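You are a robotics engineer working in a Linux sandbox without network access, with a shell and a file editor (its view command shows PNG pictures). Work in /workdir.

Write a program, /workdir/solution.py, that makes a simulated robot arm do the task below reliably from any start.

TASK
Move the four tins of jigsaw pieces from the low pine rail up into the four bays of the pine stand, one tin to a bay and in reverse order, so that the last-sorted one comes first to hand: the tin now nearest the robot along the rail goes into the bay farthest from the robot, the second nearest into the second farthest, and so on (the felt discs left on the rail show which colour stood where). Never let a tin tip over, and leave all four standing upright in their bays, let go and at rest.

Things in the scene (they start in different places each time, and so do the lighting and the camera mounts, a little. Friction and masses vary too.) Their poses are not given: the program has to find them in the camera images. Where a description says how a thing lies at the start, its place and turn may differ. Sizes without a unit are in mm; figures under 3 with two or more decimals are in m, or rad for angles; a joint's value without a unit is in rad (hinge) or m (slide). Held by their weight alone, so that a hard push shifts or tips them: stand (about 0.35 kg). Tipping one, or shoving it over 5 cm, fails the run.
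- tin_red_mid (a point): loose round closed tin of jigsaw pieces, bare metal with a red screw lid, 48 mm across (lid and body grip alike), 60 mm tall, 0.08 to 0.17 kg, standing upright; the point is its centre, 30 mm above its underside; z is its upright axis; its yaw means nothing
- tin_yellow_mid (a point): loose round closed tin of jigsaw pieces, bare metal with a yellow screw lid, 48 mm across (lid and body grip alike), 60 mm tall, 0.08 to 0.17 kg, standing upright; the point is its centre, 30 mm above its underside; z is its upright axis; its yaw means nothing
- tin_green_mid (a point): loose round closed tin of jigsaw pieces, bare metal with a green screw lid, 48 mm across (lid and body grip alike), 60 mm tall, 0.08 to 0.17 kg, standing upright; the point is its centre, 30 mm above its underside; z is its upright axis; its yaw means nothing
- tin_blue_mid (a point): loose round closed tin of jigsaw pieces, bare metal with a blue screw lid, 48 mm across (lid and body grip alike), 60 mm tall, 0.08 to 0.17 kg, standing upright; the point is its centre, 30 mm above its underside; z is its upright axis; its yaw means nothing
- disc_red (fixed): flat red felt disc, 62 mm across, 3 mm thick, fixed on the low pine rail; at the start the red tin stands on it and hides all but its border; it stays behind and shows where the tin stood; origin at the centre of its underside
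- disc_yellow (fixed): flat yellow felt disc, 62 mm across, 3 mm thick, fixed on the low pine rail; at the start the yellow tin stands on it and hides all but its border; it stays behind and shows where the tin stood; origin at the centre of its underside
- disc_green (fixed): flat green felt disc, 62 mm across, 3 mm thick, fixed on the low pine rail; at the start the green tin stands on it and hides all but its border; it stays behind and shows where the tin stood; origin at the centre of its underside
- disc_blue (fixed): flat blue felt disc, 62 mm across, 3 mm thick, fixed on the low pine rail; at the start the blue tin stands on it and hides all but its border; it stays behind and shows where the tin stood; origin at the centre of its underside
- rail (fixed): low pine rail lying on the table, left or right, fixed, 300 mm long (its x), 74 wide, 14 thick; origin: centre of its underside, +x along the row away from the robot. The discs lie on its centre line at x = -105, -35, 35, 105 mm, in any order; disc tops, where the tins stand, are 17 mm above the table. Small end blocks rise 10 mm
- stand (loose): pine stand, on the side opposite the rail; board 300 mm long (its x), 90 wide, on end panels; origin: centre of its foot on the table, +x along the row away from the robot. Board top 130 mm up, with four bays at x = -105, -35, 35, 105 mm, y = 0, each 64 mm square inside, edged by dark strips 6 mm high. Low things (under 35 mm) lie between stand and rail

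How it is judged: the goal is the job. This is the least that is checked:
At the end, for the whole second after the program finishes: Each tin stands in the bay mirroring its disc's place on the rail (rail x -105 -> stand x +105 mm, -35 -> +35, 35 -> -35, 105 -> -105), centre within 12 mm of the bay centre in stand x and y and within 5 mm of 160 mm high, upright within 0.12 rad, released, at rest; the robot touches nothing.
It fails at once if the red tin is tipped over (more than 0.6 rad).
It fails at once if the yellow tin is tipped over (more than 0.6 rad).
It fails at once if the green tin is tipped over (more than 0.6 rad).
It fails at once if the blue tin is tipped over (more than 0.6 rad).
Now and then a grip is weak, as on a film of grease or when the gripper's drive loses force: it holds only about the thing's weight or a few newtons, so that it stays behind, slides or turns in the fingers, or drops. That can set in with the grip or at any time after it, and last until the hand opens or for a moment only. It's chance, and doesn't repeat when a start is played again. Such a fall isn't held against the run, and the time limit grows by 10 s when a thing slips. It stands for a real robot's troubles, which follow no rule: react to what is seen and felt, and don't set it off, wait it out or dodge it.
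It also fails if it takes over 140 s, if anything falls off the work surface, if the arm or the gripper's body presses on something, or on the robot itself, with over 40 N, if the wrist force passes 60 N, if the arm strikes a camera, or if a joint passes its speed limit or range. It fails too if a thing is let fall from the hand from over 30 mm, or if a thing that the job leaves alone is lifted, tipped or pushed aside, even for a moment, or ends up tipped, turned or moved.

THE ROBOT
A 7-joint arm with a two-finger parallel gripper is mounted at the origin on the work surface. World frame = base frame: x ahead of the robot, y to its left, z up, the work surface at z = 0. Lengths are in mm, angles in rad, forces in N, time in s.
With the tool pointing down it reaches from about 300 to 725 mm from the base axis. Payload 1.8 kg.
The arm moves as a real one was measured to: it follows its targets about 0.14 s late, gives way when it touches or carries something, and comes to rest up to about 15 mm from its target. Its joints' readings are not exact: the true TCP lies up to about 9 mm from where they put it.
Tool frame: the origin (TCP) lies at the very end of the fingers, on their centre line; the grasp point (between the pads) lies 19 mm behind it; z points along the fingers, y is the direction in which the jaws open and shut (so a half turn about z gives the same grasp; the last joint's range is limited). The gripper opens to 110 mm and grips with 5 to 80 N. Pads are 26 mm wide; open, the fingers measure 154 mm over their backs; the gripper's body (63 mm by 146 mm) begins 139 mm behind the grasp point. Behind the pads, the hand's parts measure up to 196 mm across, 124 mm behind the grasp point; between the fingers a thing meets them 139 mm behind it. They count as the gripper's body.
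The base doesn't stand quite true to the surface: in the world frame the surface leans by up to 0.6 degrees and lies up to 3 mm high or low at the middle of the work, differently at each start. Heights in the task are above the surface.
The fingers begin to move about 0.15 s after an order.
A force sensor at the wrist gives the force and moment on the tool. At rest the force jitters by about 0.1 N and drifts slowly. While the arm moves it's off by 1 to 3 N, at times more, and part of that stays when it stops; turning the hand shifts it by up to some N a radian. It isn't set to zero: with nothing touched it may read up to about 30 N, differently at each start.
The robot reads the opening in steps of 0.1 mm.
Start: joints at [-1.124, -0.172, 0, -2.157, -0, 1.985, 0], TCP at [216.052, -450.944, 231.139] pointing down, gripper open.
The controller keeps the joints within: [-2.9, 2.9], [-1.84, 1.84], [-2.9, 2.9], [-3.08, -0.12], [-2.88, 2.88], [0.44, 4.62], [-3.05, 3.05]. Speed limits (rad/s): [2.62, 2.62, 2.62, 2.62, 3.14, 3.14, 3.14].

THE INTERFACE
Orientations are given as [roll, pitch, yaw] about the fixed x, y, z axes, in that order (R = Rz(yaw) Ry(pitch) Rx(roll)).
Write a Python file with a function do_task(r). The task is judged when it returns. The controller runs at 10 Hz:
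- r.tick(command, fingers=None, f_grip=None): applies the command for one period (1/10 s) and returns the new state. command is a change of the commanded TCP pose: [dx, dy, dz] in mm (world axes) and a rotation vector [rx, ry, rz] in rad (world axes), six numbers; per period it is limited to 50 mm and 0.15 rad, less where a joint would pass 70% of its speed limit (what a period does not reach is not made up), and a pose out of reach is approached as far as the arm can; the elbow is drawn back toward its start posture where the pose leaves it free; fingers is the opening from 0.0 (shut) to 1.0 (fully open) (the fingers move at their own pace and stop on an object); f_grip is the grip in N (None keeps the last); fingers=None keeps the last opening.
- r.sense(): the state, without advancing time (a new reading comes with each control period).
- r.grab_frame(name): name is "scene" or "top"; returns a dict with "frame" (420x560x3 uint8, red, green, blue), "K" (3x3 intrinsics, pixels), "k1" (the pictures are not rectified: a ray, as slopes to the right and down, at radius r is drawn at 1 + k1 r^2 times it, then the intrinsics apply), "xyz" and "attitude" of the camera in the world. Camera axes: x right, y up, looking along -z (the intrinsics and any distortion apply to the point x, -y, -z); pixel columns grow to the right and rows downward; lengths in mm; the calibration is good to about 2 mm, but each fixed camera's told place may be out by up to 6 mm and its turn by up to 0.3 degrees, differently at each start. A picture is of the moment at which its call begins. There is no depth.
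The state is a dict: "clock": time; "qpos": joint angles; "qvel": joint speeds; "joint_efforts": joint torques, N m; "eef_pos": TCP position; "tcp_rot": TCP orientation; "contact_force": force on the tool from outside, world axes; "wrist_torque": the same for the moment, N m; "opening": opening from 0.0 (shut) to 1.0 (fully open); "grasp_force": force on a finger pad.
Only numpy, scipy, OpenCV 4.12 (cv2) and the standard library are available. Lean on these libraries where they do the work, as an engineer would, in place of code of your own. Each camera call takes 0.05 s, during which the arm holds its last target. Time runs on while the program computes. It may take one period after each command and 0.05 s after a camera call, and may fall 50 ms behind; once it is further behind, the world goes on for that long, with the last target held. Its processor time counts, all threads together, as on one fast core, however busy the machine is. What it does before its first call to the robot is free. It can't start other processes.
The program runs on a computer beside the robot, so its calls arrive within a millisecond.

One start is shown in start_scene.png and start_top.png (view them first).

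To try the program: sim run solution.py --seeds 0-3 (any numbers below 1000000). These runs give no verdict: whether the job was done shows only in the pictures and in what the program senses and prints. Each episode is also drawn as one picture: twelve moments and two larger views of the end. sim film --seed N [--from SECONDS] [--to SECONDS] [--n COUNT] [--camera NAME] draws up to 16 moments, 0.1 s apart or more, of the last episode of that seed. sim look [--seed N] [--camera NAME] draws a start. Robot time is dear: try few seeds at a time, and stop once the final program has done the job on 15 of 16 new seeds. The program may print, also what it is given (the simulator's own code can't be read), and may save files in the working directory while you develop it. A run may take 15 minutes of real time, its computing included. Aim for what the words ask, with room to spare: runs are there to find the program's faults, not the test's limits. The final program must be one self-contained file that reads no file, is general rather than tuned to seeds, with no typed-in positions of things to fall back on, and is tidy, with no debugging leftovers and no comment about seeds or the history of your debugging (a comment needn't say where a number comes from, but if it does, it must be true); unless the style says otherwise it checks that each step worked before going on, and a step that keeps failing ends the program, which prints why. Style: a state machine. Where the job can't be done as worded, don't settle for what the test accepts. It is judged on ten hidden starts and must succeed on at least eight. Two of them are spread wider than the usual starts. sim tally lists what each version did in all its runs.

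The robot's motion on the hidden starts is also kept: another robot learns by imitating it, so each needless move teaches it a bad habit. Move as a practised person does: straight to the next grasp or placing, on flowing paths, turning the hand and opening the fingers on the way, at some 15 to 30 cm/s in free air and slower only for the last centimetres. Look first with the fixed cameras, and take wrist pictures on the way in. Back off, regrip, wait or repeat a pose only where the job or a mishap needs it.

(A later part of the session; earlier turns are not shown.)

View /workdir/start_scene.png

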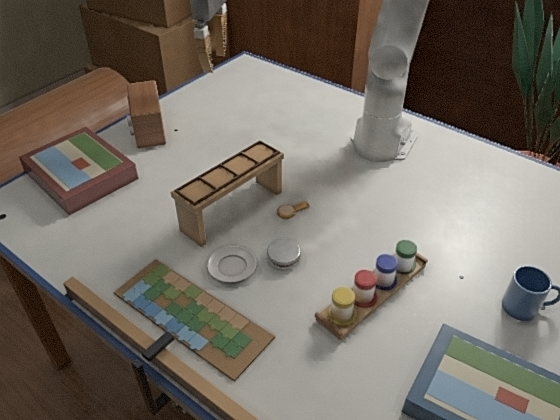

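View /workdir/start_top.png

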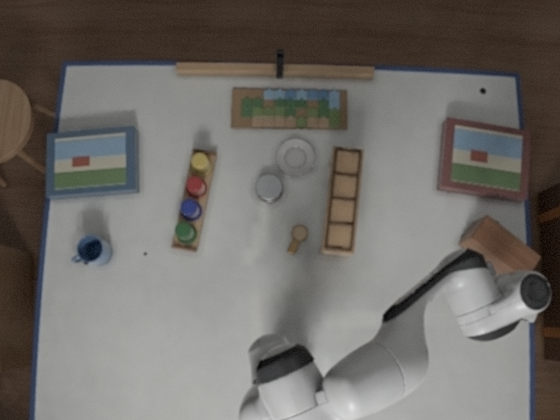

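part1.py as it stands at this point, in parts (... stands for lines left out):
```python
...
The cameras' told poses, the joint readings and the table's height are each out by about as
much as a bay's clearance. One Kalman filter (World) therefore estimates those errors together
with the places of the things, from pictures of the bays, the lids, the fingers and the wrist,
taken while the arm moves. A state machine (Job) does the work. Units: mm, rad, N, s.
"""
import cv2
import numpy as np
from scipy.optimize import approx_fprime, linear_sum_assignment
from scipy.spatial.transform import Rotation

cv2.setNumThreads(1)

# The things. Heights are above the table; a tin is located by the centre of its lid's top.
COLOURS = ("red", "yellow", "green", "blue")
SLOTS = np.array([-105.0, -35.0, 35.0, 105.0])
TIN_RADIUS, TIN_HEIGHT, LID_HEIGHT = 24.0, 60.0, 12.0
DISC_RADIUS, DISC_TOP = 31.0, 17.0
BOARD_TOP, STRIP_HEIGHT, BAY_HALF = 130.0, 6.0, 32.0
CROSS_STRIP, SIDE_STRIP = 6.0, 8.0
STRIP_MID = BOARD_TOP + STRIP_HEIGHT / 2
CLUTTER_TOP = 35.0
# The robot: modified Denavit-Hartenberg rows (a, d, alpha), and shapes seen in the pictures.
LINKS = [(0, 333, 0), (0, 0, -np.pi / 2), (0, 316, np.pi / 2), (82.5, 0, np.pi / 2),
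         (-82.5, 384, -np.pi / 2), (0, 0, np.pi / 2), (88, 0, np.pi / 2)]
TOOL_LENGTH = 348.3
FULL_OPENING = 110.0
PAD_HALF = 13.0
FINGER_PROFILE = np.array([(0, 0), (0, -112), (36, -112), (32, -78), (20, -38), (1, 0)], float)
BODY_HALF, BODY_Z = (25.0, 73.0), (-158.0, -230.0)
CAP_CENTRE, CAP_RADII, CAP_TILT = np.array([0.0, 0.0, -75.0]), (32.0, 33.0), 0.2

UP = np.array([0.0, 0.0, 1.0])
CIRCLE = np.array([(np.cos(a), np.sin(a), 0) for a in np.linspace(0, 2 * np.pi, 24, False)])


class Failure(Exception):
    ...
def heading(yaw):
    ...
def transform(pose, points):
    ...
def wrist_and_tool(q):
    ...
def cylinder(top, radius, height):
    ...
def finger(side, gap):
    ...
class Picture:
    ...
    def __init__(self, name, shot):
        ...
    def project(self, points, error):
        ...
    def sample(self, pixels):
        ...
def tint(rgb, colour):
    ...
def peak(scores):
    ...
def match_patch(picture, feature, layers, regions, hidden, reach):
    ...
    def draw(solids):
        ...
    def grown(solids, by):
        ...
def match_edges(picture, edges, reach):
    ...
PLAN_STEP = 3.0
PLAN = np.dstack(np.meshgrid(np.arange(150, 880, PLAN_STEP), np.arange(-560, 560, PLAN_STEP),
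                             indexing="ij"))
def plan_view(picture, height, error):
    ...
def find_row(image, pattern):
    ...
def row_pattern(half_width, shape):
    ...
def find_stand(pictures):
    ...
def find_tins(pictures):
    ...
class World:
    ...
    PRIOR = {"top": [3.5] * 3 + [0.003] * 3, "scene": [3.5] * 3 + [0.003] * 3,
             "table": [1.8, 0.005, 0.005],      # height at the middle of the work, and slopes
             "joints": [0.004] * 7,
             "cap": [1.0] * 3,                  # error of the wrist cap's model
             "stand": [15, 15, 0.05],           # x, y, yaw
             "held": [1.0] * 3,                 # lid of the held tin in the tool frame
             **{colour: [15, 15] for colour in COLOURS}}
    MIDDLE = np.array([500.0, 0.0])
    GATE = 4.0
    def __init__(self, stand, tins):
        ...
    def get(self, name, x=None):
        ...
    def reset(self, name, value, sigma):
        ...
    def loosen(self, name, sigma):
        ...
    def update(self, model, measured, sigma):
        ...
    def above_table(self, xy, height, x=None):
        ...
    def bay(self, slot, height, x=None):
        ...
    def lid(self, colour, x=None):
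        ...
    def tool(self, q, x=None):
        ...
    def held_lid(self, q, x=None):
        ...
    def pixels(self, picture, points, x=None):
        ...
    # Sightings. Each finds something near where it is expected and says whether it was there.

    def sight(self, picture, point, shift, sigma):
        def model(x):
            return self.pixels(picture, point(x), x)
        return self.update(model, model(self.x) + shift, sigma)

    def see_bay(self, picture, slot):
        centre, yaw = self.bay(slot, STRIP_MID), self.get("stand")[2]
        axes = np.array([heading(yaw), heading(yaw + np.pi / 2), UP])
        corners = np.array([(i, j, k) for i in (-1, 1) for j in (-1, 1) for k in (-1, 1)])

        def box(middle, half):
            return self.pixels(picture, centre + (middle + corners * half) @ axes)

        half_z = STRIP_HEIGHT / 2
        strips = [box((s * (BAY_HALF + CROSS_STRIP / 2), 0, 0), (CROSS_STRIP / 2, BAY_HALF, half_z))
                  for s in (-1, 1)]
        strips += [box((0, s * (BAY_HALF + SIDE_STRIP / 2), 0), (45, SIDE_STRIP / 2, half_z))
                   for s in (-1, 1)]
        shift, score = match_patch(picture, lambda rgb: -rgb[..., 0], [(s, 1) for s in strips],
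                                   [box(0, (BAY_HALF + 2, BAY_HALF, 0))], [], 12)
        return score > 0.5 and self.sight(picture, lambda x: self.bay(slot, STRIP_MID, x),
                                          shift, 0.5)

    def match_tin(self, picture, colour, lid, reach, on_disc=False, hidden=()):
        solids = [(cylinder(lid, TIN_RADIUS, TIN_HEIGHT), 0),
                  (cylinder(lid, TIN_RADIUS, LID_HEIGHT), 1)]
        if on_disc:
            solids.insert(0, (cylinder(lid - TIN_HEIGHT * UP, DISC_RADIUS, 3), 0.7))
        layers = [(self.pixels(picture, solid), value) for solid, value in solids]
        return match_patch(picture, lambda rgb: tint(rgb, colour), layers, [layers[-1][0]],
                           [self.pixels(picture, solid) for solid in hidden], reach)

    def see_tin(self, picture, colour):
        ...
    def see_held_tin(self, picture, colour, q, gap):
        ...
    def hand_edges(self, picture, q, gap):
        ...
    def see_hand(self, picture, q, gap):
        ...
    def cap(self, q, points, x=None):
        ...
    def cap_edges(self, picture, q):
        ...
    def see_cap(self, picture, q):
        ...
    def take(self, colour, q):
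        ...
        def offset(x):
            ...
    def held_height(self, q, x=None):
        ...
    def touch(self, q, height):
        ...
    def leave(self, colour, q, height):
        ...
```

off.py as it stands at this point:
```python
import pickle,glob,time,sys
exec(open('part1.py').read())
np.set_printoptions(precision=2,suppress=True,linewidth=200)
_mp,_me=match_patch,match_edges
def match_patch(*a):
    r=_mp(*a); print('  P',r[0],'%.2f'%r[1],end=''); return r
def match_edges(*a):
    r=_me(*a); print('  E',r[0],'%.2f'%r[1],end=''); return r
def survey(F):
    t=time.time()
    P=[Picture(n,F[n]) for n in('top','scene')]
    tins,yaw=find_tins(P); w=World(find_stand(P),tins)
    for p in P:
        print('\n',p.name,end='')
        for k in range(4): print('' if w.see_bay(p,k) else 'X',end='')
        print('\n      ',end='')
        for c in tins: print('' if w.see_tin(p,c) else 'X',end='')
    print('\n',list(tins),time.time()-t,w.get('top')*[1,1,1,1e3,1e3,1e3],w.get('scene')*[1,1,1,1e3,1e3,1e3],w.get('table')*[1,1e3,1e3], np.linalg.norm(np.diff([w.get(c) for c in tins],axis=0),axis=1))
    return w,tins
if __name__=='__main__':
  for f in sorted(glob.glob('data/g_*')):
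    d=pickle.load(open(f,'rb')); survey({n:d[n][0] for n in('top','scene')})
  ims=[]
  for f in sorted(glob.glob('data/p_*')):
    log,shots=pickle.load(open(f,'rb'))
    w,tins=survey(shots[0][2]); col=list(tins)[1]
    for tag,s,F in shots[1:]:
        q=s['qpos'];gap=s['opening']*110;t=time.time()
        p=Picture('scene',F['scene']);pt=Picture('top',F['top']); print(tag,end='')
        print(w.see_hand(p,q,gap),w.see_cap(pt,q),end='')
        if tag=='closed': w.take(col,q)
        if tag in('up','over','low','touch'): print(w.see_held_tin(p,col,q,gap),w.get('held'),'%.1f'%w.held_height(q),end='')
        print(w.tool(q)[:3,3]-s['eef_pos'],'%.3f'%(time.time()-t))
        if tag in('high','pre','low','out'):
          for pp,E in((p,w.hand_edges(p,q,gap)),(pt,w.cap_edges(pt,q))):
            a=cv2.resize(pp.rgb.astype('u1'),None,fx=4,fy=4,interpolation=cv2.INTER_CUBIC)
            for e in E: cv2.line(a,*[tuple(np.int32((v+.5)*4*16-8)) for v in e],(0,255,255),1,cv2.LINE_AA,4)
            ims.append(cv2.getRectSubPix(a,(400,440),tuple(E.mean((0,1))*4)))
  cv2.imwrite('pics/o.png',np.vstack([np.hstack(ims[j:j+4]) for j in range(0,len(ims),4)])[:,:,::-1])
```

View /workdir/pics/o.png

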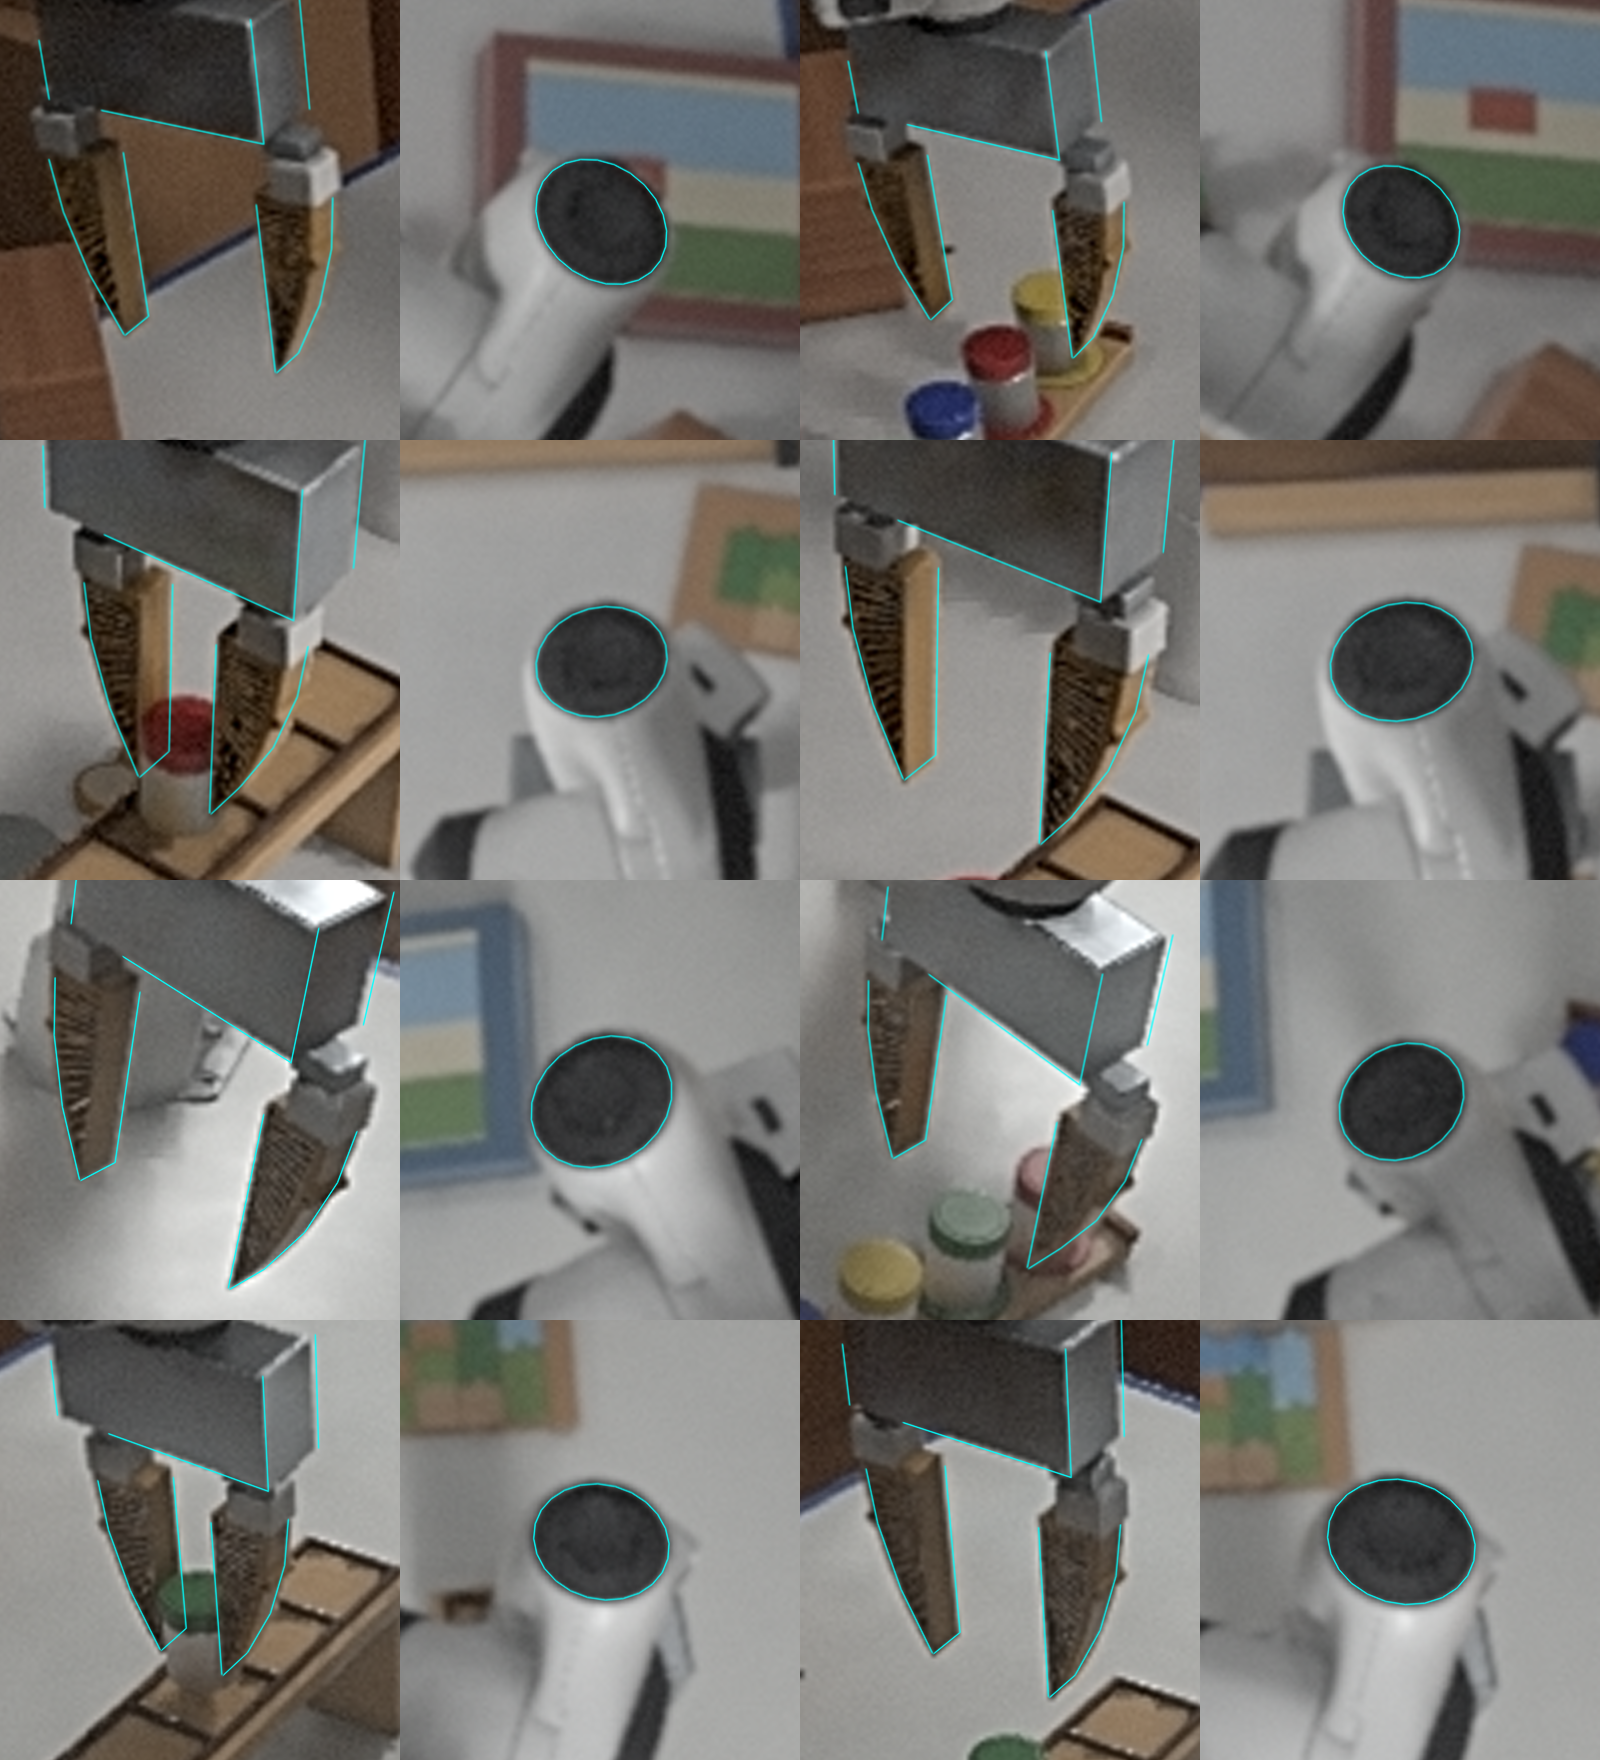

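```bash
cd /workdir; python3 - <<'E'
s=open('part1.py').read()
a=s.index('    def see_bay('); b=s.index('    def match_tin')
s=s[:a]+'''    def see_bays(self, picture, slots, reach, sigma):
        def middle(x=None):
            return np.mean([self.bay(slot, STRIP_MID, x) for slot in slots], axis=0)

        yaw = self.get("stand")[2]
        axes = np.array([heading(yaw), heading(yaw + np.pi / 2), UP])
        corners = np.array([(i, j, k) for i in (-1, 1) for j in (-1, 1) for k in (-1, 1)])

        def box(x, y, length, width):
            solid = (x, y, 0) + corners * (length, width, STRIP_HEIGHT) / 2
            return self.pixels(picture, middle() + solid @ axes)

        ends = SLOTS[list(slots)] - SLOTS[list(slots)].mean()
        length, width = np.ptp(ends) + 2 * BAY_HALF, 2 * BAY_HALF
        strips = [box(x + side * (width + CROSS_STRIP) / 2, 0, CROSS_STRIP, width)
                  for x in ends for side in (-1, 1)]
        strips += [box(0, side * (width + SIDE_STRIP) / 2, length + 2 * CROSS_STRIP, SIDE_STRIP)
                   for side in (-1, 1)]
        shift, score = match_patch(picture, lambda rgb: -rgb[..., 0], [(s, 1) for s in strips],
                                   [box(0, 0, length, width - 4)], [], reach)
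        return score > 0.5 and self.sight(picture, middle, shift, sigma)

    def see_stand(self, picture):
        """All bays at once, which cannot be taken for their neighbours, then each closely."""
        slots = range(len(SLOTS))
        return (self.see_bays(picture, slots, 12, 2.0)
                and sum(self.see_bays(picture, [slot], 4, 0.5) for slot in slots) >= 2)

'''+s[b:]
s=s.replace('CAP_CENTRE, CAP_RADII, CAP_TILT = np.array([0.0, 0.0, -75.0]), (32.0, 33.0), 0.2','CAP_CENTRE, CAP_RADII, CAP_TILT = np.array([0.0, 0.0, -75.0]), (33.0, 33.5), 0.2')
s=s.replace('BODY_HALF, BODY_Z = (25.0, 73.0)','BODY_HALF, BODY_Z = (24.0, 72.5)')
s=s.replace("from scipy.optimize","from scipy.interpolate import BPoly\nfrom scipy.optimize")
open('part1.py','w').write(s)
s=open('off.py').read()
s=s.replace("for k in range(4): print('' if w.see_bay(p,k) else 'X',end='')","print('' if w.see_stand(p) else 'X',end='')")
open('off.py','w').write(s)
E
python3 off.py | grep -E '^ (top|scene)' | head -16
cat > part2.py <<'E'


# ---------------------------------------------------------------------------- motion

PERIOD = 0.1
CRUISE, CREEP, ACCELERATION, TURN_RATE = 280.0, 35.0, 650.0, 1.1
GRIP_FORCE = 30.0


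def pointing_down(yaw):
    return Rotation.from_euler("xyz", [np.pi, 0, yaw])


def line(start, end):
    return np.linspace(start, end, max(2, int(np.linalg.norm(end - start))))


def arch(start, end, rise, fall, floor):
    """A path straight up by rise, over in one curve that stays above floor, straight down by fall."""
    first, last = start + rise * UP, end + fall * UP
    handles = np.array([30.0 if rise else 0.0, 40.0])
    share = np.linspace(0, 1, 200)
    for _ in range(40):
        lead = first + handles[0] * UP if rise else first + 0.3 * (last - first) * (1, 1, 0)
        controls = np.array([first, lead, last + handles[1] * UP, last])
        curve = BPoly(controls[:, None], [0, 1])(share)
        aside = np.minimum(*(np.linalg.norm((curve - p)[:, :2], axis=1) for p in (start, end)))
        low = (curve[:, 2] < floor(curve)) & (aside > 14)
        if not low.any():
            break
        handles += 6 * np.array([low[:100].any(), low[100:].any()])
    return np.vstack([line(start, first)[:-1 if rise else 0], curve, line(last, end)[1:]])


def schedule(path, turn, slow_end, end_speed):
    """Distances along a path, one for each period, within the speed and acceleration limits."""
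    steps = np.linalg.norm(np.diff(path, axis=0), axis=1) + 1e-6
    along = np.r_[0, np.cumsum(steps)]
    tangent = np.gradient(path, along, axis=0)
    bend = np.linalg.norm(np.gradient(tangent, along, axis=0), axis=1)
    speed = np.minimum(np.sqrt(ACCELERATION / (bend + 1e-9)), CRUISE)
    speed = np.minimum(speed, TURN_RATE * along[-1] / (2 * turn + 1e-6))
    speed[along >= along[-1] - slow_end] = CREEP
    speed[[0, -1]] = 0, end_speed
    reachable = speed ** 2 + 2 * ACCELERATION * abs(along[:, None] - along)
    speed = np.sqrt(reachable.min(axis=1))
    times = np.r_[0, np.cumsum(2 * steps / (speed[1:] + speed[:-1] + 1e-6))]
    ticks = np.linspace(0, times[-1], int(np.ceil(times[-1] / PERIOD)) + 1)[1:]
    return along, np.interp(ticks, times, along)


class Arm:
    """Follows set-points given in the arm's own readings, trimming out its sag and friction."""

    LAG = 0.17

    def __init__(self, robot):
        self.robot = robot
        self.state = robot.sense()
        self.setpoint = self.sent = self.position
        self.attitude = self.sent_attitude = Rotation.from_euler("xyz", self.state["tcp_rot"])
        self.trim, self.turn_trim = np.zeros(3), np.zeros(3)
        self.history = [(self.state["clock"], *self.setpoint)]
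        self.fingers = FULL_OPENING

    position = property(lambda self: np.array(self.state["eef_pos"]))
    q = property(lambda self: np.array(self.state["qpos"]))
    gap = property(lambda self: self.state["opening"] * FULL_OPENING)
    push = property(lambda self: self.state["contact_force"][2])

    def look(self, name):
        return Picture(name, self.robot.grab_frame(name))

    def step(self, setpoint=None, attitude=None, trim_axes=(1, 1, 1)):
        """One control period."""
        turning = attitude is not None and (attitude * self.attitude.inv()).magnitude() > 0.005
        self.setpoint = self.setpoint if setpoint is None else setpoint
        self.attitude = self.attitude if attitude is None else attitude
        target = self.setpoint + self.trim
        target_attitude = Rotation.from_rotvec(self.turn_trim) * self.attitude
        command = [*(target - self.sent), *(target_attitude * self.sent_attitude.inv()).as_rotvec()]
        self.state = self.robot.tick(command, self.fingers / FULL_OPENING, GRIP_FORCE)
        self.sent, self.sent_attitude = target, target_attitude

        now = self.state["clock"]
        self.history = self.history[-6:] + [(now - PERIOD, *self.history[-1][1:]),
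                                            (now, *self.setpoint)]
        times, *axes = np.transpose(self.history)
        due = np.array([np.interp(now - self.LAG, times, axis) for axis in axes])
        travel = abs(self.setpoint - due)
        travel[:2] = np.linalg.norm(travel[:2])
        gain = 0.3 * np.exp(-(travel / 12) ** 2) * trim_axes
        self.trim = np.clip(self.trim + gain * (due - self.position), -15, 15)
        if not turning and any(trim_axes):
            error = self.attitude * Rotation.from_euler("xyz", self.state["tcp_rot"]).inv()
            self.turn_trim = np.clip(self.turn_trim + 0.15 * error.as_rotvec(), -0.04, 0.04)

    def hold(self, periods):
        for _ in range(periods):
            self.step(trim_axes=(0, 0, 0))

    def follow(self, path, attitude, goal=None, slow_end=0.0, end_speed=0.0):
        """Run along a path, turning on the way; yields the distance left after each period.

        goal() gives the latest estimate of the path's end, to which the motion is bent.
        """
        first = self.attitude
        turn = (attitude * first.inv()).as_rotvec()
        along, stations = schedule(path, np.linalg.norm(turn), slow_end, end_speed)
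        bent = np.zeros(3)
        for station in stations:
            share = station / along[-1]
            if goal is not None:
                bent += 0.6 * (min(2 * share, 1) * (goal() - path[-1]) - bent)
            turned = np.clip((share - 0.1) / 0.7, 0, 1)
            self.step(np.array([np.interp(station, along, axis) for axis in path.T]) + bent,
                      Rotation.from_rotvec(turn * turned ** 2 * (3 - 2 * turned)) * first)
            yield along[-1] - station

    def move(self, path, attitude=None):
        for _ in self.follow(path, self.attitude if attitude is None else attitude):
            pass


# ---------------------------------------------------------------------------- the job

GRASP_DEPTH = 42.0      # fingertips below the top of the lid
APPROACH_GAP = 82.0
HELD_GAP = (40.0, 52.0)
MAX_TRIES = 4


class Job:
    """The state machine: each state is a method that returns the next one."""

    def __init__(self, robot):
        self.arm = Arm(robot)
        self.world = None
        self.bays, self.yaws, self.waiting = {}, {}, []
        self.tries = dict.fromkeys(COLOURS, 0)

    def run(self):
        state = self.survey
        while state is not None:
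            state = state()

    colour = property(lambda self: self.waiting[0])

    def reading_for(self, point):
        """What the arm will read when its TCP is truly at a point."""
        return point - (self.world.tool(self.arm.q)[:3, 3] - self.arm.position)

    def floor(self, below_tcp, moving=None):
        """The lowest safe TCP height along a path, with a load reaching below_tcp."""
        world = self.world

        def heights(path):
            def near(point, distance):
                return np.linalg.norm(path[:, :2] - point[:2], axis=1) < distance
            tops = [np.full(len(path), CLUTTER_TOP)]
            tops += [near(world.bay(slot, 0), 125) * (BOARD_TOP + STRIP_HEIGHT) for slot in range(4)]
            tops += [near(world.lid(c), 95) * world.lid(c)[2] for c in COLOURS if c != moving]
            return np.max(tops, axis=0) + below_tcp + 8
        return heights

    def survey(self):
        pictures = [self.arm.look(name) for name in ("top", "scene")]
        tins, rail_yaw = find_tins(pictures)
        self.world = World(find_stand(pictures), tins)
        if not any([self.world.see_stand(picture) for picture in pictures]):
            raise Failure("the bays cannot be made out")
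        for colour in tins:
            if not any([self.world.see_tin(picture, colour) for picture in pictures]):
                raise Failure(f"the {colour} lid cannot be made out")
        # The farthest tin goes first: then no tin stands between the hand and the scene camera.
        self.waiting = list(tins)[::-1]
        self.bays = {colour: slot for slot, colour in enumerate(self.waiting)}
        self.yaws = dict.fromkeys(tins, rail_yaw)
        return self.reach

    def reach(self):
        arm, world, colour = self.arm, self.world, self.colour
        self.tries[colour] += 1
        if self.tries[colour] > MAX_TRIES:
            raise Failure(f"the {colour} tin was tried {MAX_TRIES} times")

        def goal():
            return self.reading_for(world.lid(colour) - GRASP_DEPTH * UP)

        floor = self.floor(0)
        rise = max(floor(arm.setpoint[None])[0] - 12 - arm.setpoint[2], 0)
        path = arch(arm.setpoint, goal(), rise, GRASP_DEPTH + 8, floor)
        arm.fingers = APPROACH_GAP
        looks = [(170, "top"), (130, "scene"), (85, "scene")]
        for left in arm.follow(path, pointing_down(self.yaws[colour]), goal, slow_end=4):
            if looks and left < looks[0][0]:
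                self.see_arm(arm.look(looks.pop(0)[1]))
        return self.grip

    def see_arm(self, picture):
        if picture.name == "top":
            return self.world.see_cap(picture, self.arm.q)
        return self.world.see_hand(picture, self.arm.q, self.arm.gap)

    def grip(self):
        arm = self.arm
        arm.fingers = 2 * TIN_RADIUS + 8
        arm.hold(2)
        arm.fingers = 0
        for _ in range(8):
            arm.hold(1)
            if arm.state["grasp_force"] > 0.7 * GRIP_FORCE:
                break
        if not HELD_GAP[0] < arm.gap < HELD_GAP[1]:
            raise Failure("missed")
        self.world.take(self.colour, arm.q)
        return self.carry

    def bay_goal(self, clearance):
        """The reading at which the held tin hangs by a clearance over the middle of its bay."""
        arm, world = self.arm, self.world
        lid = world.bay(self.bays[self.colour], BOARD_TOP + TIN_HEIGHT + clearance)
        return self.reading_for(lid - pointing_down(world.get("stand")[2]).apply(world.get("held")))

    def carry(self):
        arm, world, colour = self.arm, self.world, self.colour
        above = STRIP_HEIGHT + 5
        path = arch(arm.setpoint, self.bay_goal(above), 45, 35,
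                    self.floor(TIN_HEIGHT - GRASP_DEPTH, colour))
        length = np.linalg.norm(np.diff(path, axis=0), axis=1).sum()
        looks = [(length - 35, "scene"), (120, "top"), (85, "scene"), (40, "scene")]
        for left in arm.follow(path, pointing_down(world.get("stand")[2]),
                               lambda: self.bay_goal(above), end_speed=CREEP):
            if arm.gap < HELD_GAP[0]:
                raise Failure("dropped")
            if looks and left < looks[0][0]:
                picture = arm.look(looks.pop(0)[1])
                self.see_arm(picture)
                if picture.name == "scene":
                    world.see_held_tin(picture, colour, arm.q, arm.gap)
        return self.set_down

    def lower_to_contact(self, place, depth):
        """Creep down, steering for place(), until the load stops the hand."""
        arm = self.arm
        pushes, heights = [arm.push], [arm.position[2]]
        for _ in range(int(depth / (CREEP * PERIOD))):
            arm.step(np.r_[place()[:2], arm.setpoint[2] - CREEP * PERIOD], trim_axes=(1, 1, 0))
            pushes.append(arm.push)
            heights.append(arm.position[2])
            rise = pushes[-1] - np.median(pushes[:-1])
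            stalled = heights[-2] - heights[-1] < 0.3 * CREEP * PERIOD
            if (stalled and rise > 2) or rise > 8:
                return True
        return False

    def set_down(self):
        arm, world = self.arm, self.world
        if not self.lower_to_contact(lambda: self.bay_goal(0), 45):
            raise Failure("no contact")
        world.touch(arm.q, BOARD_TOP)
        return self.release

    def release(self):
        arm, world, colour = self.arm, self.world, self.colour
        world.leave(colour, arm.q, BOARD_TOP)
        arm.fingers = APPROACH_GAP
        arm.step(np.r_[arm.setpoint[:2], arm.position[2] - 2], trim_axes=(0, 0, 0))
        arm.hold(2)
        self.waiting.pop(0)
        return self.reach if self.waiting else self.finish

    def finish(self):
        arm = self.arm
        arm.move(line(arm.setpoint, arm.setpoint + 80 * UP))
        arm.hold(2)
        return None


def do_task(r):
    try:
        Job(r).run()
    except Failure as failure:
        print("Stopped:", failure)
E
cat > dev_tail.py <<'E'

import pickle as _pk, time as _time
np.set_printoptions(precision=1,suppress=True,linewidth=220)
_L={'ticks':[],'shots':[],'ev':[]}
_J=[None]
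def _ev(*a):
    t=_J[0].arm.state['clock']; _L['ev'].append('%6.2f '%t+' '.join(str(x) for x in a))
class _R:
    def __init__(s,r): s.r=r; s.last=None
    def sense(s): s.last=s.r.sense(); return s.last
    def tick(s,c,f=None,g=None):
        s.last=s.r.tick(c,f,g); a=_J[0].arm; _L['ticks'].append((np.array(c),f,s.last,a.setpoint.copy(),a.trim.copy())); return s.last
    def grab_frame(s,n):
        d=s.r.grab_frame(n); _L['shots'].append((n,d,s.last)); return d
_last=[None]
def _wrapm(name):
    f=globals()[name]
    def g(*a,**k):
        r=f(*a,**k); _last[0]=r; return r
    globals()[name]=g
_wrapm('match_patch');_wrapm('match_edges')
def _wraps(name):
    f=getattr(World,name)
    def g(self,p,*a,**k):
        r=f(self,p,*a,**k); _ev('   ',name,p.name,[x for x in a if isinstance(x,str)],r,_last[0][0],'%.2f'%_last[0][1], self.get('held') if 'held' in name else ''); return r
    setattr(World,name,g)
for _n in('see_hand','see_cap','see_held_tin','see_tin','see_stand'): _wraps(_n)
def _run(self):
    state=self.survey
    while state is not None:
        a,w,n=self.arm,self.world,state.__name__; info=''
        if n=='grip': info='off %s'%(w.tool(a.q)[:3,3]-w.lid(self.colour))
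        if n=='carry': info='held %s gap %.1f F %.1f'%(w.get('held'),a.gap,a.state['grasp_force'])
        if n in('release','set_down'): info='off %s'%(w.held_lid(a.q)-w.bay(self.bays[self.colour],190))
        _ev(n.upper(),self.waiting[:1],info); state=state()
Job.run=_run
_t=World.touch
def _touch(self,q,h):
    b=self.held_height(q); r=_t(self,q,h); _ev('TOUCH %.1f'%b,h,r); return r
World.touch=_touch
_init=Job.__init__
def _i(self,r): _J[0]=self; _init(self,r)
Job.__init__=_i
_do=do_task
def do_task(r):
    R=_R(r)
    try: _do(R)
    finally:
        w=_J[0].world
        P=[Picture(n,R.grab_frame(n)) for n in('scene','top')]
        if w is not None:
            _L['x']=w.x
            try:
              for c,k in _J[0].bays.items():
                if w.support[c]!=BOARD_TOP: continue
                w.reset(c,w.get(c),[9,9]); ok=w.see_tin(P[0],c); _ev('FINAL',c,ok,(w.lid(c)-w.bay(k,190))[:2])
            except Exception as e: print(e)
        f='data/r_%d.pkl'%_time.time_ns(); _pk.dump(_L,open(f,'wb')); print(f)
        print('\n'.join(e for e in _L['ev'] if _VERB or ('see_' not in e or 'False' in e)))
E
cat > mk.sh <<'E'
cat part1.py part2.py > solution.py; (cat solution.py; echo "_VERB=${1:-0}"; cat dev_tail.py) > dev.py
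E
sh mk.sh 1; sim run dev.py --seeds 2-3
```

```text
 top  P [ 0.01 -0.49] 0.92  P [-0.32 -0.29] 0.92  P [0.17 0.11] 0.92  P [0.01 0.19] 0.92  P [0.11 0.25] 0.93
 scene  P [-6.99  1.92] 0.89  P [-2.03  0.45] 0.86  P [-0.05  0.19] 0.89  P [-0.54 -0.01] 0.90  P [-0.36  0.36] 0.92
 top  P [ 0.27 -0.18] 0.85  P [ 0.47 -0.11] 0.88  P [-0.2   0.17] 0.91  P [-0.1   0.19] 0.90  P [0.08 0.08] 0.90
 scene  P [0.82 2.49] 0.78  P [-0.22  1.19] 0.84  P [ 0.56 -0.01] 0.85  P [ 0.39 -0.43] 0.82  P [ 0.49 -0.48] 0.83
 top  P [ 0.06 -0.05] 0.93  P [-0.49 -0.11] 0.89  P [0.08 0.02] 0.92  P [0.1  0.12] 0.94  P [ 0.12 -0.03] 0.93
 scene  P [4.84 2.65] 0.78  P [1.56 1.08] 0.78  P [0.47 0.16] 0.76  P [0.41 0.12] 0.77  P [ 0.26 -0.26] 0.80
 top  P [0.53 0.02] 0.89  P [0.18 0.06] 0.91  P [-0.15 -0.06] 0.90  P [ 0.09 -0.16] 0.90  P [-0.05 -0.11] 0.90
 scene  P [ 2.53 -3.34] 0.78  P [ 0.8 -1.2] 0.80  P [ 0.22 -0.14] 0.80  P [ 0.22 -0.06] 0.84  P [ 0.24 -0.07] 0.81
 top  P [-0.1  -0.12] 0.91  P [ 0.43 -0.05] 0.90  P [-0.16  0.  ] 0.91  P [-0.23  0.09] 0.91  P [-0.16  0.23] 0.92
 scene  P [-1.24 -3.72] 0.82  P [-0.54 -1.61] 0.77  P [-0.11 -0.03] 0.81  P [-0.16  0.14] 0.83  P [0.08 0.34] 0.83
 top  P [ 0.39 -0.21] 0.86  P [ 0.8  -0.04] 0.92  P [-0.17  0.07] 0.93  P [-0.29  0.21] 0.93  P [-0.21  0.09] 0.93
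 scene  P [-1.16  2.09] 0.77  P [-0.42  0.53] 0.73  P [0.08 0.34] 0.74  P [0.25 0.44] 0.76  P [-0.22  0.13] 0.83
 top  P [-0.31 -0.01] 0.91  P [-0.61  0.23] 0.90  P [ 0.2 -0.1] 0.93  P [-0.03 -0.1 ] 0.93  P [ 0.16 -0.21] 0.93
 scene  P [ 4.28 -2.67] 0.85  P [ 1.61 -0.33] 0.80  P [-0.05 -0.44] 0.87  P [-0.1  -0.42] 0.89  P [-0.22 -0.41] 0.90
 top  P [-0.73  0.11] 0.90  P [-0.72 -0.27] 0.92  P [0.21 0.1 ] 0.92  P [0.14 0.12] 0.91  P [-0.02  0.16] 0.92
 scene  P [-2.05 -0.8 ] 0.86  P [-0.96 -0.58] 0.83  P [0.14 0.11] 0.86  P [0.19 0.26] 0.86  P [-0.    0.27] 0.87
seed 2: ran (32.88 s, 0.18 s of it while the program computed)
  peaks (forces smoothed over 0.04 s; joint_speed as a share of its limit): {'wrist_N': 5.75, 'joint_speed': 0.37}
  printed:
    data/r_1799213444209542486.pkl
      0.00 SURVEY [] 
      0.00     see_stand top [] True [ 0.1 -0. ] 0.93 
      0.00     see_stand scene [] True [ 0.2 -0.3] 0.80 
      0.00     see_tin top ['green'] True [-3.1  1. ] 0.93 
      0.00     see_tin scene ['green'] True [-1.4 -1.6] 0.92 
      0.00     see_tin top ['red'] True [-1.7  1.1] 0.93 
      0.00     see_tin scene ['red'] True [ 0.4 -0.7] 0.94 
      0.00     see_tin top ['blue'] True [-0.9  1.2] 0.92 
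      0.00     see_tin scene ['blue'] True [-1.3 -0.7] 0.92 
      0.00     see_tin top ['yellow'] True [-0.1  1.9] 0.92 
      0.00     see_tin scene ['yellow'] True [ 0.7 -0.5] 0.93 
      0.00 REACH ['yellow'] 
      2.78     see_cap top [] True [1.6 0.8] 1.00 
      2.93     see_hand scene [] True [ 0.8 -0.4] 0.90 
      3.18     see_hand scene [] True [0.5 0.1] 0.91 
      3.93 GRIP ['yellow'] off [ -2.4  -3.1 -38. ]
      4.43 CARRY ['yellow'] held [ -5.2   0.  -43.7] gap 45.6 F 29.9
      4.83     see_hand scene [] True [0.4 1.6] 0.70 
      4.83     see_held_tin scene ['yellow'] True [-1.2 -0.9] 0.94 [ -4.1   0.1 -46.4]
      6.28     see_cap top [] True [-1.2 -0.3] 1.00 
      6.53     see_hand scene [] True [0.8 1. ] 0.95 
      6.53     see_held_tin scene ['yellow'] True [-0.1 -0.3] 0.94 [ -3.4   0.  -47.7]
      6.78     see_hand scene [] True [0.3 0.1] 0.90 
      6.78     see_held_tin scene ['yellow'] True [-0.2 -0.8] 0.93 [ -3.2   0.  -48.4]
      7.23 SET_DOWN ['yellow'] off [-1.4  1.6 29.4]
      7.93 TOUCH 130.2 130.0 True
      7.93 RELEASE ['yellow'] off [ 1.1 -1.2  0. ]
      8.23 REACH ['blue'] 
      9.93     see_cap top [] True [ 0.5 -0.1] 1.00 
     10.18     see_hand scene [] True [-0.3 -1.3] 0.84 
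     10.43     see_hand scene [] True [-0.  -0.4] 0.91 
     11.18 GRIP ['blue'] off [ -1.2  -3.3 -36.7]
     11.68 CARRY ['blue'] held [ -3.7   0.  -42.2] gap 45.5 F 30.0
     12.08     see_hand scene [] True [ 0.1 -0.2] 0.84 
     12.08     see_held_tin scene ['blue'] True [-0.1 -0.3] 0.91 [ -3.6   0.  -42.4]
     13.63     see_cap top [] True [-0.7 -0.1] 1.00 
     13.78     see_hand scene [] True [0.2 0.4] 0.74 
     13.78     see_held_tin scene ['blue'] True [0.2 0.1] 0.94 [ -3.6   0.  -42.5]
     14.13     see_hand scene [] True [ 0.3 -0.1] 0.68 
     14.13     see_held_tin scene ['blue'] True [ 0.3 -0.4] 0.91 [ -3.7   0.  -42.6]
     14.48 SET_DOWN ['blue'] off [-0.9  0.  27.1]
     15.08 TOUCH 130.3 130.0 True
     15.08 RELEASE ['blue'] off [ 3.9 -1.9  0.1]
     15.38 REACH ['red'] 
     17.18     see_cap top [] True [ 0.4 -0.4] 1.00 
     17.33     see_hand scene [] True [-0.2 -0.6] 1.00 
     17.58     see_hand scene [] True [ 0.  -0.4] 1.00 
     18.33 GRIP ['red'] off [ -0.7  -3.  -33.6]
     18.83 CARRY ['red'] held [ -0.1   0.  -42.8] gap 45.5 F 29.9
     19.23     see_hand scene [] True [ 0.  -0.2] 0.78 
     19.23     see_held_tin scene ['red'] True [-0.2 -0.1] 0.93 [  0.1   0.  -42.8]
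     20.98     see_cap top [] True [-0.4  0.3] 1.00 
     21.13     see_hand scene [] True [0.3 0.1] 0.79 
     21.13     see_held_tin scene ['red'] True [ 0.6 -0.4] 0.93 [ -0.4   0.  -42.9]
     21.48     see_hand scene [] True [0.1 0.1] 0.73 
     21.48     see_held_tin scene ['red'] True [-0.  -0.3] 0.94 [ -0.4   0.  -43.1]
     21.83 SET_DOWN ['red'] off [-1.4 -0.  24.7]
     22.33 TOUCH 130.7 130.0 True
     22.33 RELEASE ['red'] off [ 5.5 -1.6  0.2]
     22.63 REACH ['green'] 
     24.53     see_cap top [] True [ 0.4 -0.5] 1.00 
     24.78     see_hand scene [] True [-0.2 -0.5] 0.95 
     25.03     see_hand scene [] True [ 0.  -0.3] 0.95 
     25.78 GRIP ['green'] off [ -3.9  -0.1 -30.3]
     26.28 CARRY ['green'] held [  3.4   0.  -41.3] gap 45.4 F 30.0
     26.68     see_hand scene [] True [ 0.  -0.4] 0.84 
     26.68     see_held_tin scene ['green'] True [0.1 0.2] 0.94 [  3.4  -0.  -41.1]
     28.73     see_cap top [] True [-0.   0.4] 0.96 
     28.88     see_hand scene [] True [0.3 0.2] 0.58 
     28.88     see_held_tin scene ['green'] True [0.6 0.2] 0.93 [  3.   -0.  -40.8]
     29.23     see_hand scene [] False [-0.3  0.2] 0.53 
     29.23     see_held_tin scene ['green'] True [-0.2 -0.1] 0.93 [  3.1  -0.  -40.9]
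     29.58 SET_DOWN ['green'] off [-0.3 -1.4 22.6]
     30.18 TOUCH 128.0 130.0 True
     30.18 RELEASE ['green'] off [ 6.  -0.  -0.6]
     30.48 FINISH [] 
     31.48     see_tin scene ['yellow'] True [-0.3 -0. ] 0.93 
     31.48 FINAL yellow True [ 1.2 -1.4]
     31.48     see_tin scene ['blue'] True [-0.3  0.1] 0.93 
     31.48 FINAL blue True [ 4.6 -1.7]
     31.48     see_tin scene ['red'] True [-0.   0.2] 0.94 
     31.48 FINAL red True [ 6.2 -0.5]
     31.48     see_tin scene ['green'] True [0.5 0.2] 0.90 
     31.48 FINAL green True [5.7 1.4]
seed 3: ran (32.38 s, 0.18 s of it while the program computed)
  peaks (forces smoothed over 0.04 s; joint_speed as a share of its limit): {'wrist_N': 8.13, 'joint_speed': 0.26}
  printed:
    data/r_1799213435735567235.pkl
      0.00 SURVEY [] 
      0.00     see_stand top [] True [0.1 0.1] 0.90 
      0.00     see_stand scene [] True [ 0.5 -0.5] 0.83 
      0.00     see_tin top ['red'] True [-0.2 -0.1] 0.93 
      0.00     see_tin scene ['red'] True [-1.   0.2] 0.93 
      0.00     see_tin top ['blue'] True [ 0.8 -0.7] 0.89 
      0.00     see_tin scene ['blue'] True [-0.6 -0.2] 0.91 
      0.00     see_tin top ['yellow'] True [ 0.2 -0.7] 0.88 
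      0.00     see_tin scene ['yellow'] True [-0.6 -0.6] 0.92 
      0.00     see_tin top ['green'] True [-0.2 -0.2] 0.94 
      0.00     see_tin scene ['green'] True [0.2 0.1] 0.94 
      0.00 REACH ['green'] 
      1.78     see_cap top [] True [0.5 0.2] 1.00 
      2.03     see_hand scene [] True [ 1.3 -0.1] 0.91 
      2.28     see_hand scene [] True [ 0.3 -0.1] 0.95 
      3.03 GRIP ['green'] off [ -2.8   0.  -38. ]
      3.53 CARRY ['green'] held [ -2.2   0.  -42.7] gap 45.5 F 30.0
      3.93     see_hand scene [] True [ 0.2 -0.6] 0.79 
      3.93     see_held_tin scene ['green'] True [0.6 0.3] 0.90 [ -2.6  -0.  -41.6]
      5.68     see_cap top [] True [ 1.1 -0.5] 1.00 
      5.93     see_hand scene [] True [-1.2 -1. ] 0.94 
      5.93     see_held_tin scene ['green'] True [-0.3  0.2] 0.92 [ -1.3  -0.  -41.9]
      6.18     see_hand scene [] True [-0.3  0.6] 0.84 
      6.18     see_held_tin scene ['green'] True [ 0.  -0.2] 0.93 [ -1.5  -0.  -42.2]
      6.63 SET_DOWN ['green'] off [ 1.2 -3.5 27.6]
      7.33 TOUCH 128.4 130.0 True
      7.33 RELEASE ['green'] off [ 1.1  3.  -0.3]
      7.63 REACH ['yellow'] 
      9.53     see_cap top [] True [ 0.1 -0.2] 1.00 
      9.78     see_hand scene [] True [ 0.1 -0.3] 0.90 
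     10.03     see_hand scene [] True [ 0.1 -0.3] 0.89 
     10.78 GRIP ['yellow'] off [ -0.8   2.5 -36.3]
     11.28 CARRY ['yellow'] held [ -2.4   0.  -43.2] gap 45.4 F 30.0
     11.68     see_hand scene [] True [-0.  -0.5] 0.73 
     11.68     see_held_tin scene ['yellow'] True [ 0.2 -0.2] 0.94 [ -2.6  -0.  -43.1]
     13.33     see_cap top [] True [0. 0.] 1.00 
     13.48     see_hand scene [] True [ 0.  -0.4] 0.95 
     13.48     see_held_tin scene ['yellow'] True [-0.3  0.1] 0.94 [ -2.3   0.  -43. ]
     13.83     see_hand scene [] True [-0.  -0.2] 0.91 
     13.83     see_held_tin scene ['yellow'] True [-0.4 -0.3] 0.93 [ -2.1   0.  -43.2]
     14.18 SET_DOWN ['yellow'] off [-1.8 -6.5 29.7]
     14.78 TOUCH 131.1 130.0 True
     14.78 RELEASE ['yellow'] off [0.5 4.2 0.4]
     15.08 REACH ['blue'] 
     16.88     see_cap top [] True [ 0.  -0.2] 1.00 
     17.13     see_hand scene [] True [ 0.1 -0. ] 1.00 
     17.38     see_hand scene [] True [ 0.  -0.1] 1.00 
     18.13 GRIP ['blue'] off [ -0.3   1.8 -34.7]
     18.63 CARRY ['blue'] held [ -0.8   0.  -42.9] gap 45.4 F 30.0
     19.03     see_hand scene [] True [ 0.1 -0.1] 0.89 
     19.03     see_held_tin scene ['blue'] True [0.3 0.5] 0.92 [ -0.9  -0.  -42.4]
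     20.68     see_cap top [] True [ 0. -0.] 1.00 
     20.83     see_hand scene [] True [0.2 0. ] 0.95 
     20.83     see_held_tin scene ['blue'] True [-0.1  0.7] 0.91 [ -0.6  -0.1 -42.1]
     21.18     see_hand scene [] True [ 0.1 -0.1] 0.81 
     21.18     see_held_tin scene ['blue'] True [0.  0.3] 0.91 [ -0.6  -0.1 -41.9]
     21.53 SET_DOWN ['blue'] off [ 0.6 -3.  28.5]
     22.23 TOUCH 130.6 130.0 True
     22.23 RELEASE ['blue'] off [1.6 2.  0.2]
     22.53 REACH ['red'] 
     24.43     see_cap top [] True [ 0.1 -0. ] 1.00 
     24.58     see_hand scene [] True [0.  0.1] 1.00 
     24.83     see_hand scene [] True [0. 0.] 1.00 
     25.58 GRIP ['red'] off [ -0.1   1.2 -32.3]
     26.08 CARRY ['red'] held [  0.6   0.  -42. ] gap 45.4 F 30.0
     26.48     see_hand scene [] True [ 0. -0.] 1.00 
     26.48     see_held_tin scene ['red'] True [-0.  -0.1] 0.94 [  0.6   0.  -42.1]
     28.33     see_cap top [] True [ 0.  -0.1] 1.00 
     28.48     see_hand scene [] True [ 0.2 -0.1] 0.90 
     28.48     see_held_tin scene ['red'] True [-0.4  0.4] 0.90 [  1.1   0.  -42. ]
     28.83     see_hand scene [] True [0.2 0.8] 0.95 
     28.83     see_held_tin scene ['red'] True [-0.2 -0. ] 0.91 [  1.3   0.  -42.2]
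     29.18 SET_DOWN ['red'] off [-0.1  0.1 25.6]
     29.68 TOUCH 131.3 130.0 True
     29.68 RELEASE ['red'] off [3.7 0.2 0.4]
     29.98 FINISH [] 
     30.98     see_tin scene ['green'] True [-1.7 -0.3] 0.93 
     30.98 FINAL green True [ 2.  -1.2]
     30.98     see_tin scene ['yellow'] True [-0.7 -0.6] 0.93 
     30.98 FINAL yellow True [-0.6  1.7]
     30.98     see_tin scene ['blue'] False [3.6 2.9] 0.50 
     30.98 FINAL blue False [1.5 1.9]
     30.98     see_tin scene ['red'] True [-0.1  0. ] 0.94 
     30.98 FINAL red True [3.9 0.2]
seed 2 drawn, picture: /workdir/pics/film_12_2.png
seed 3 drawn, picture: /workdir/pics/film_12_3.png
2 run
```

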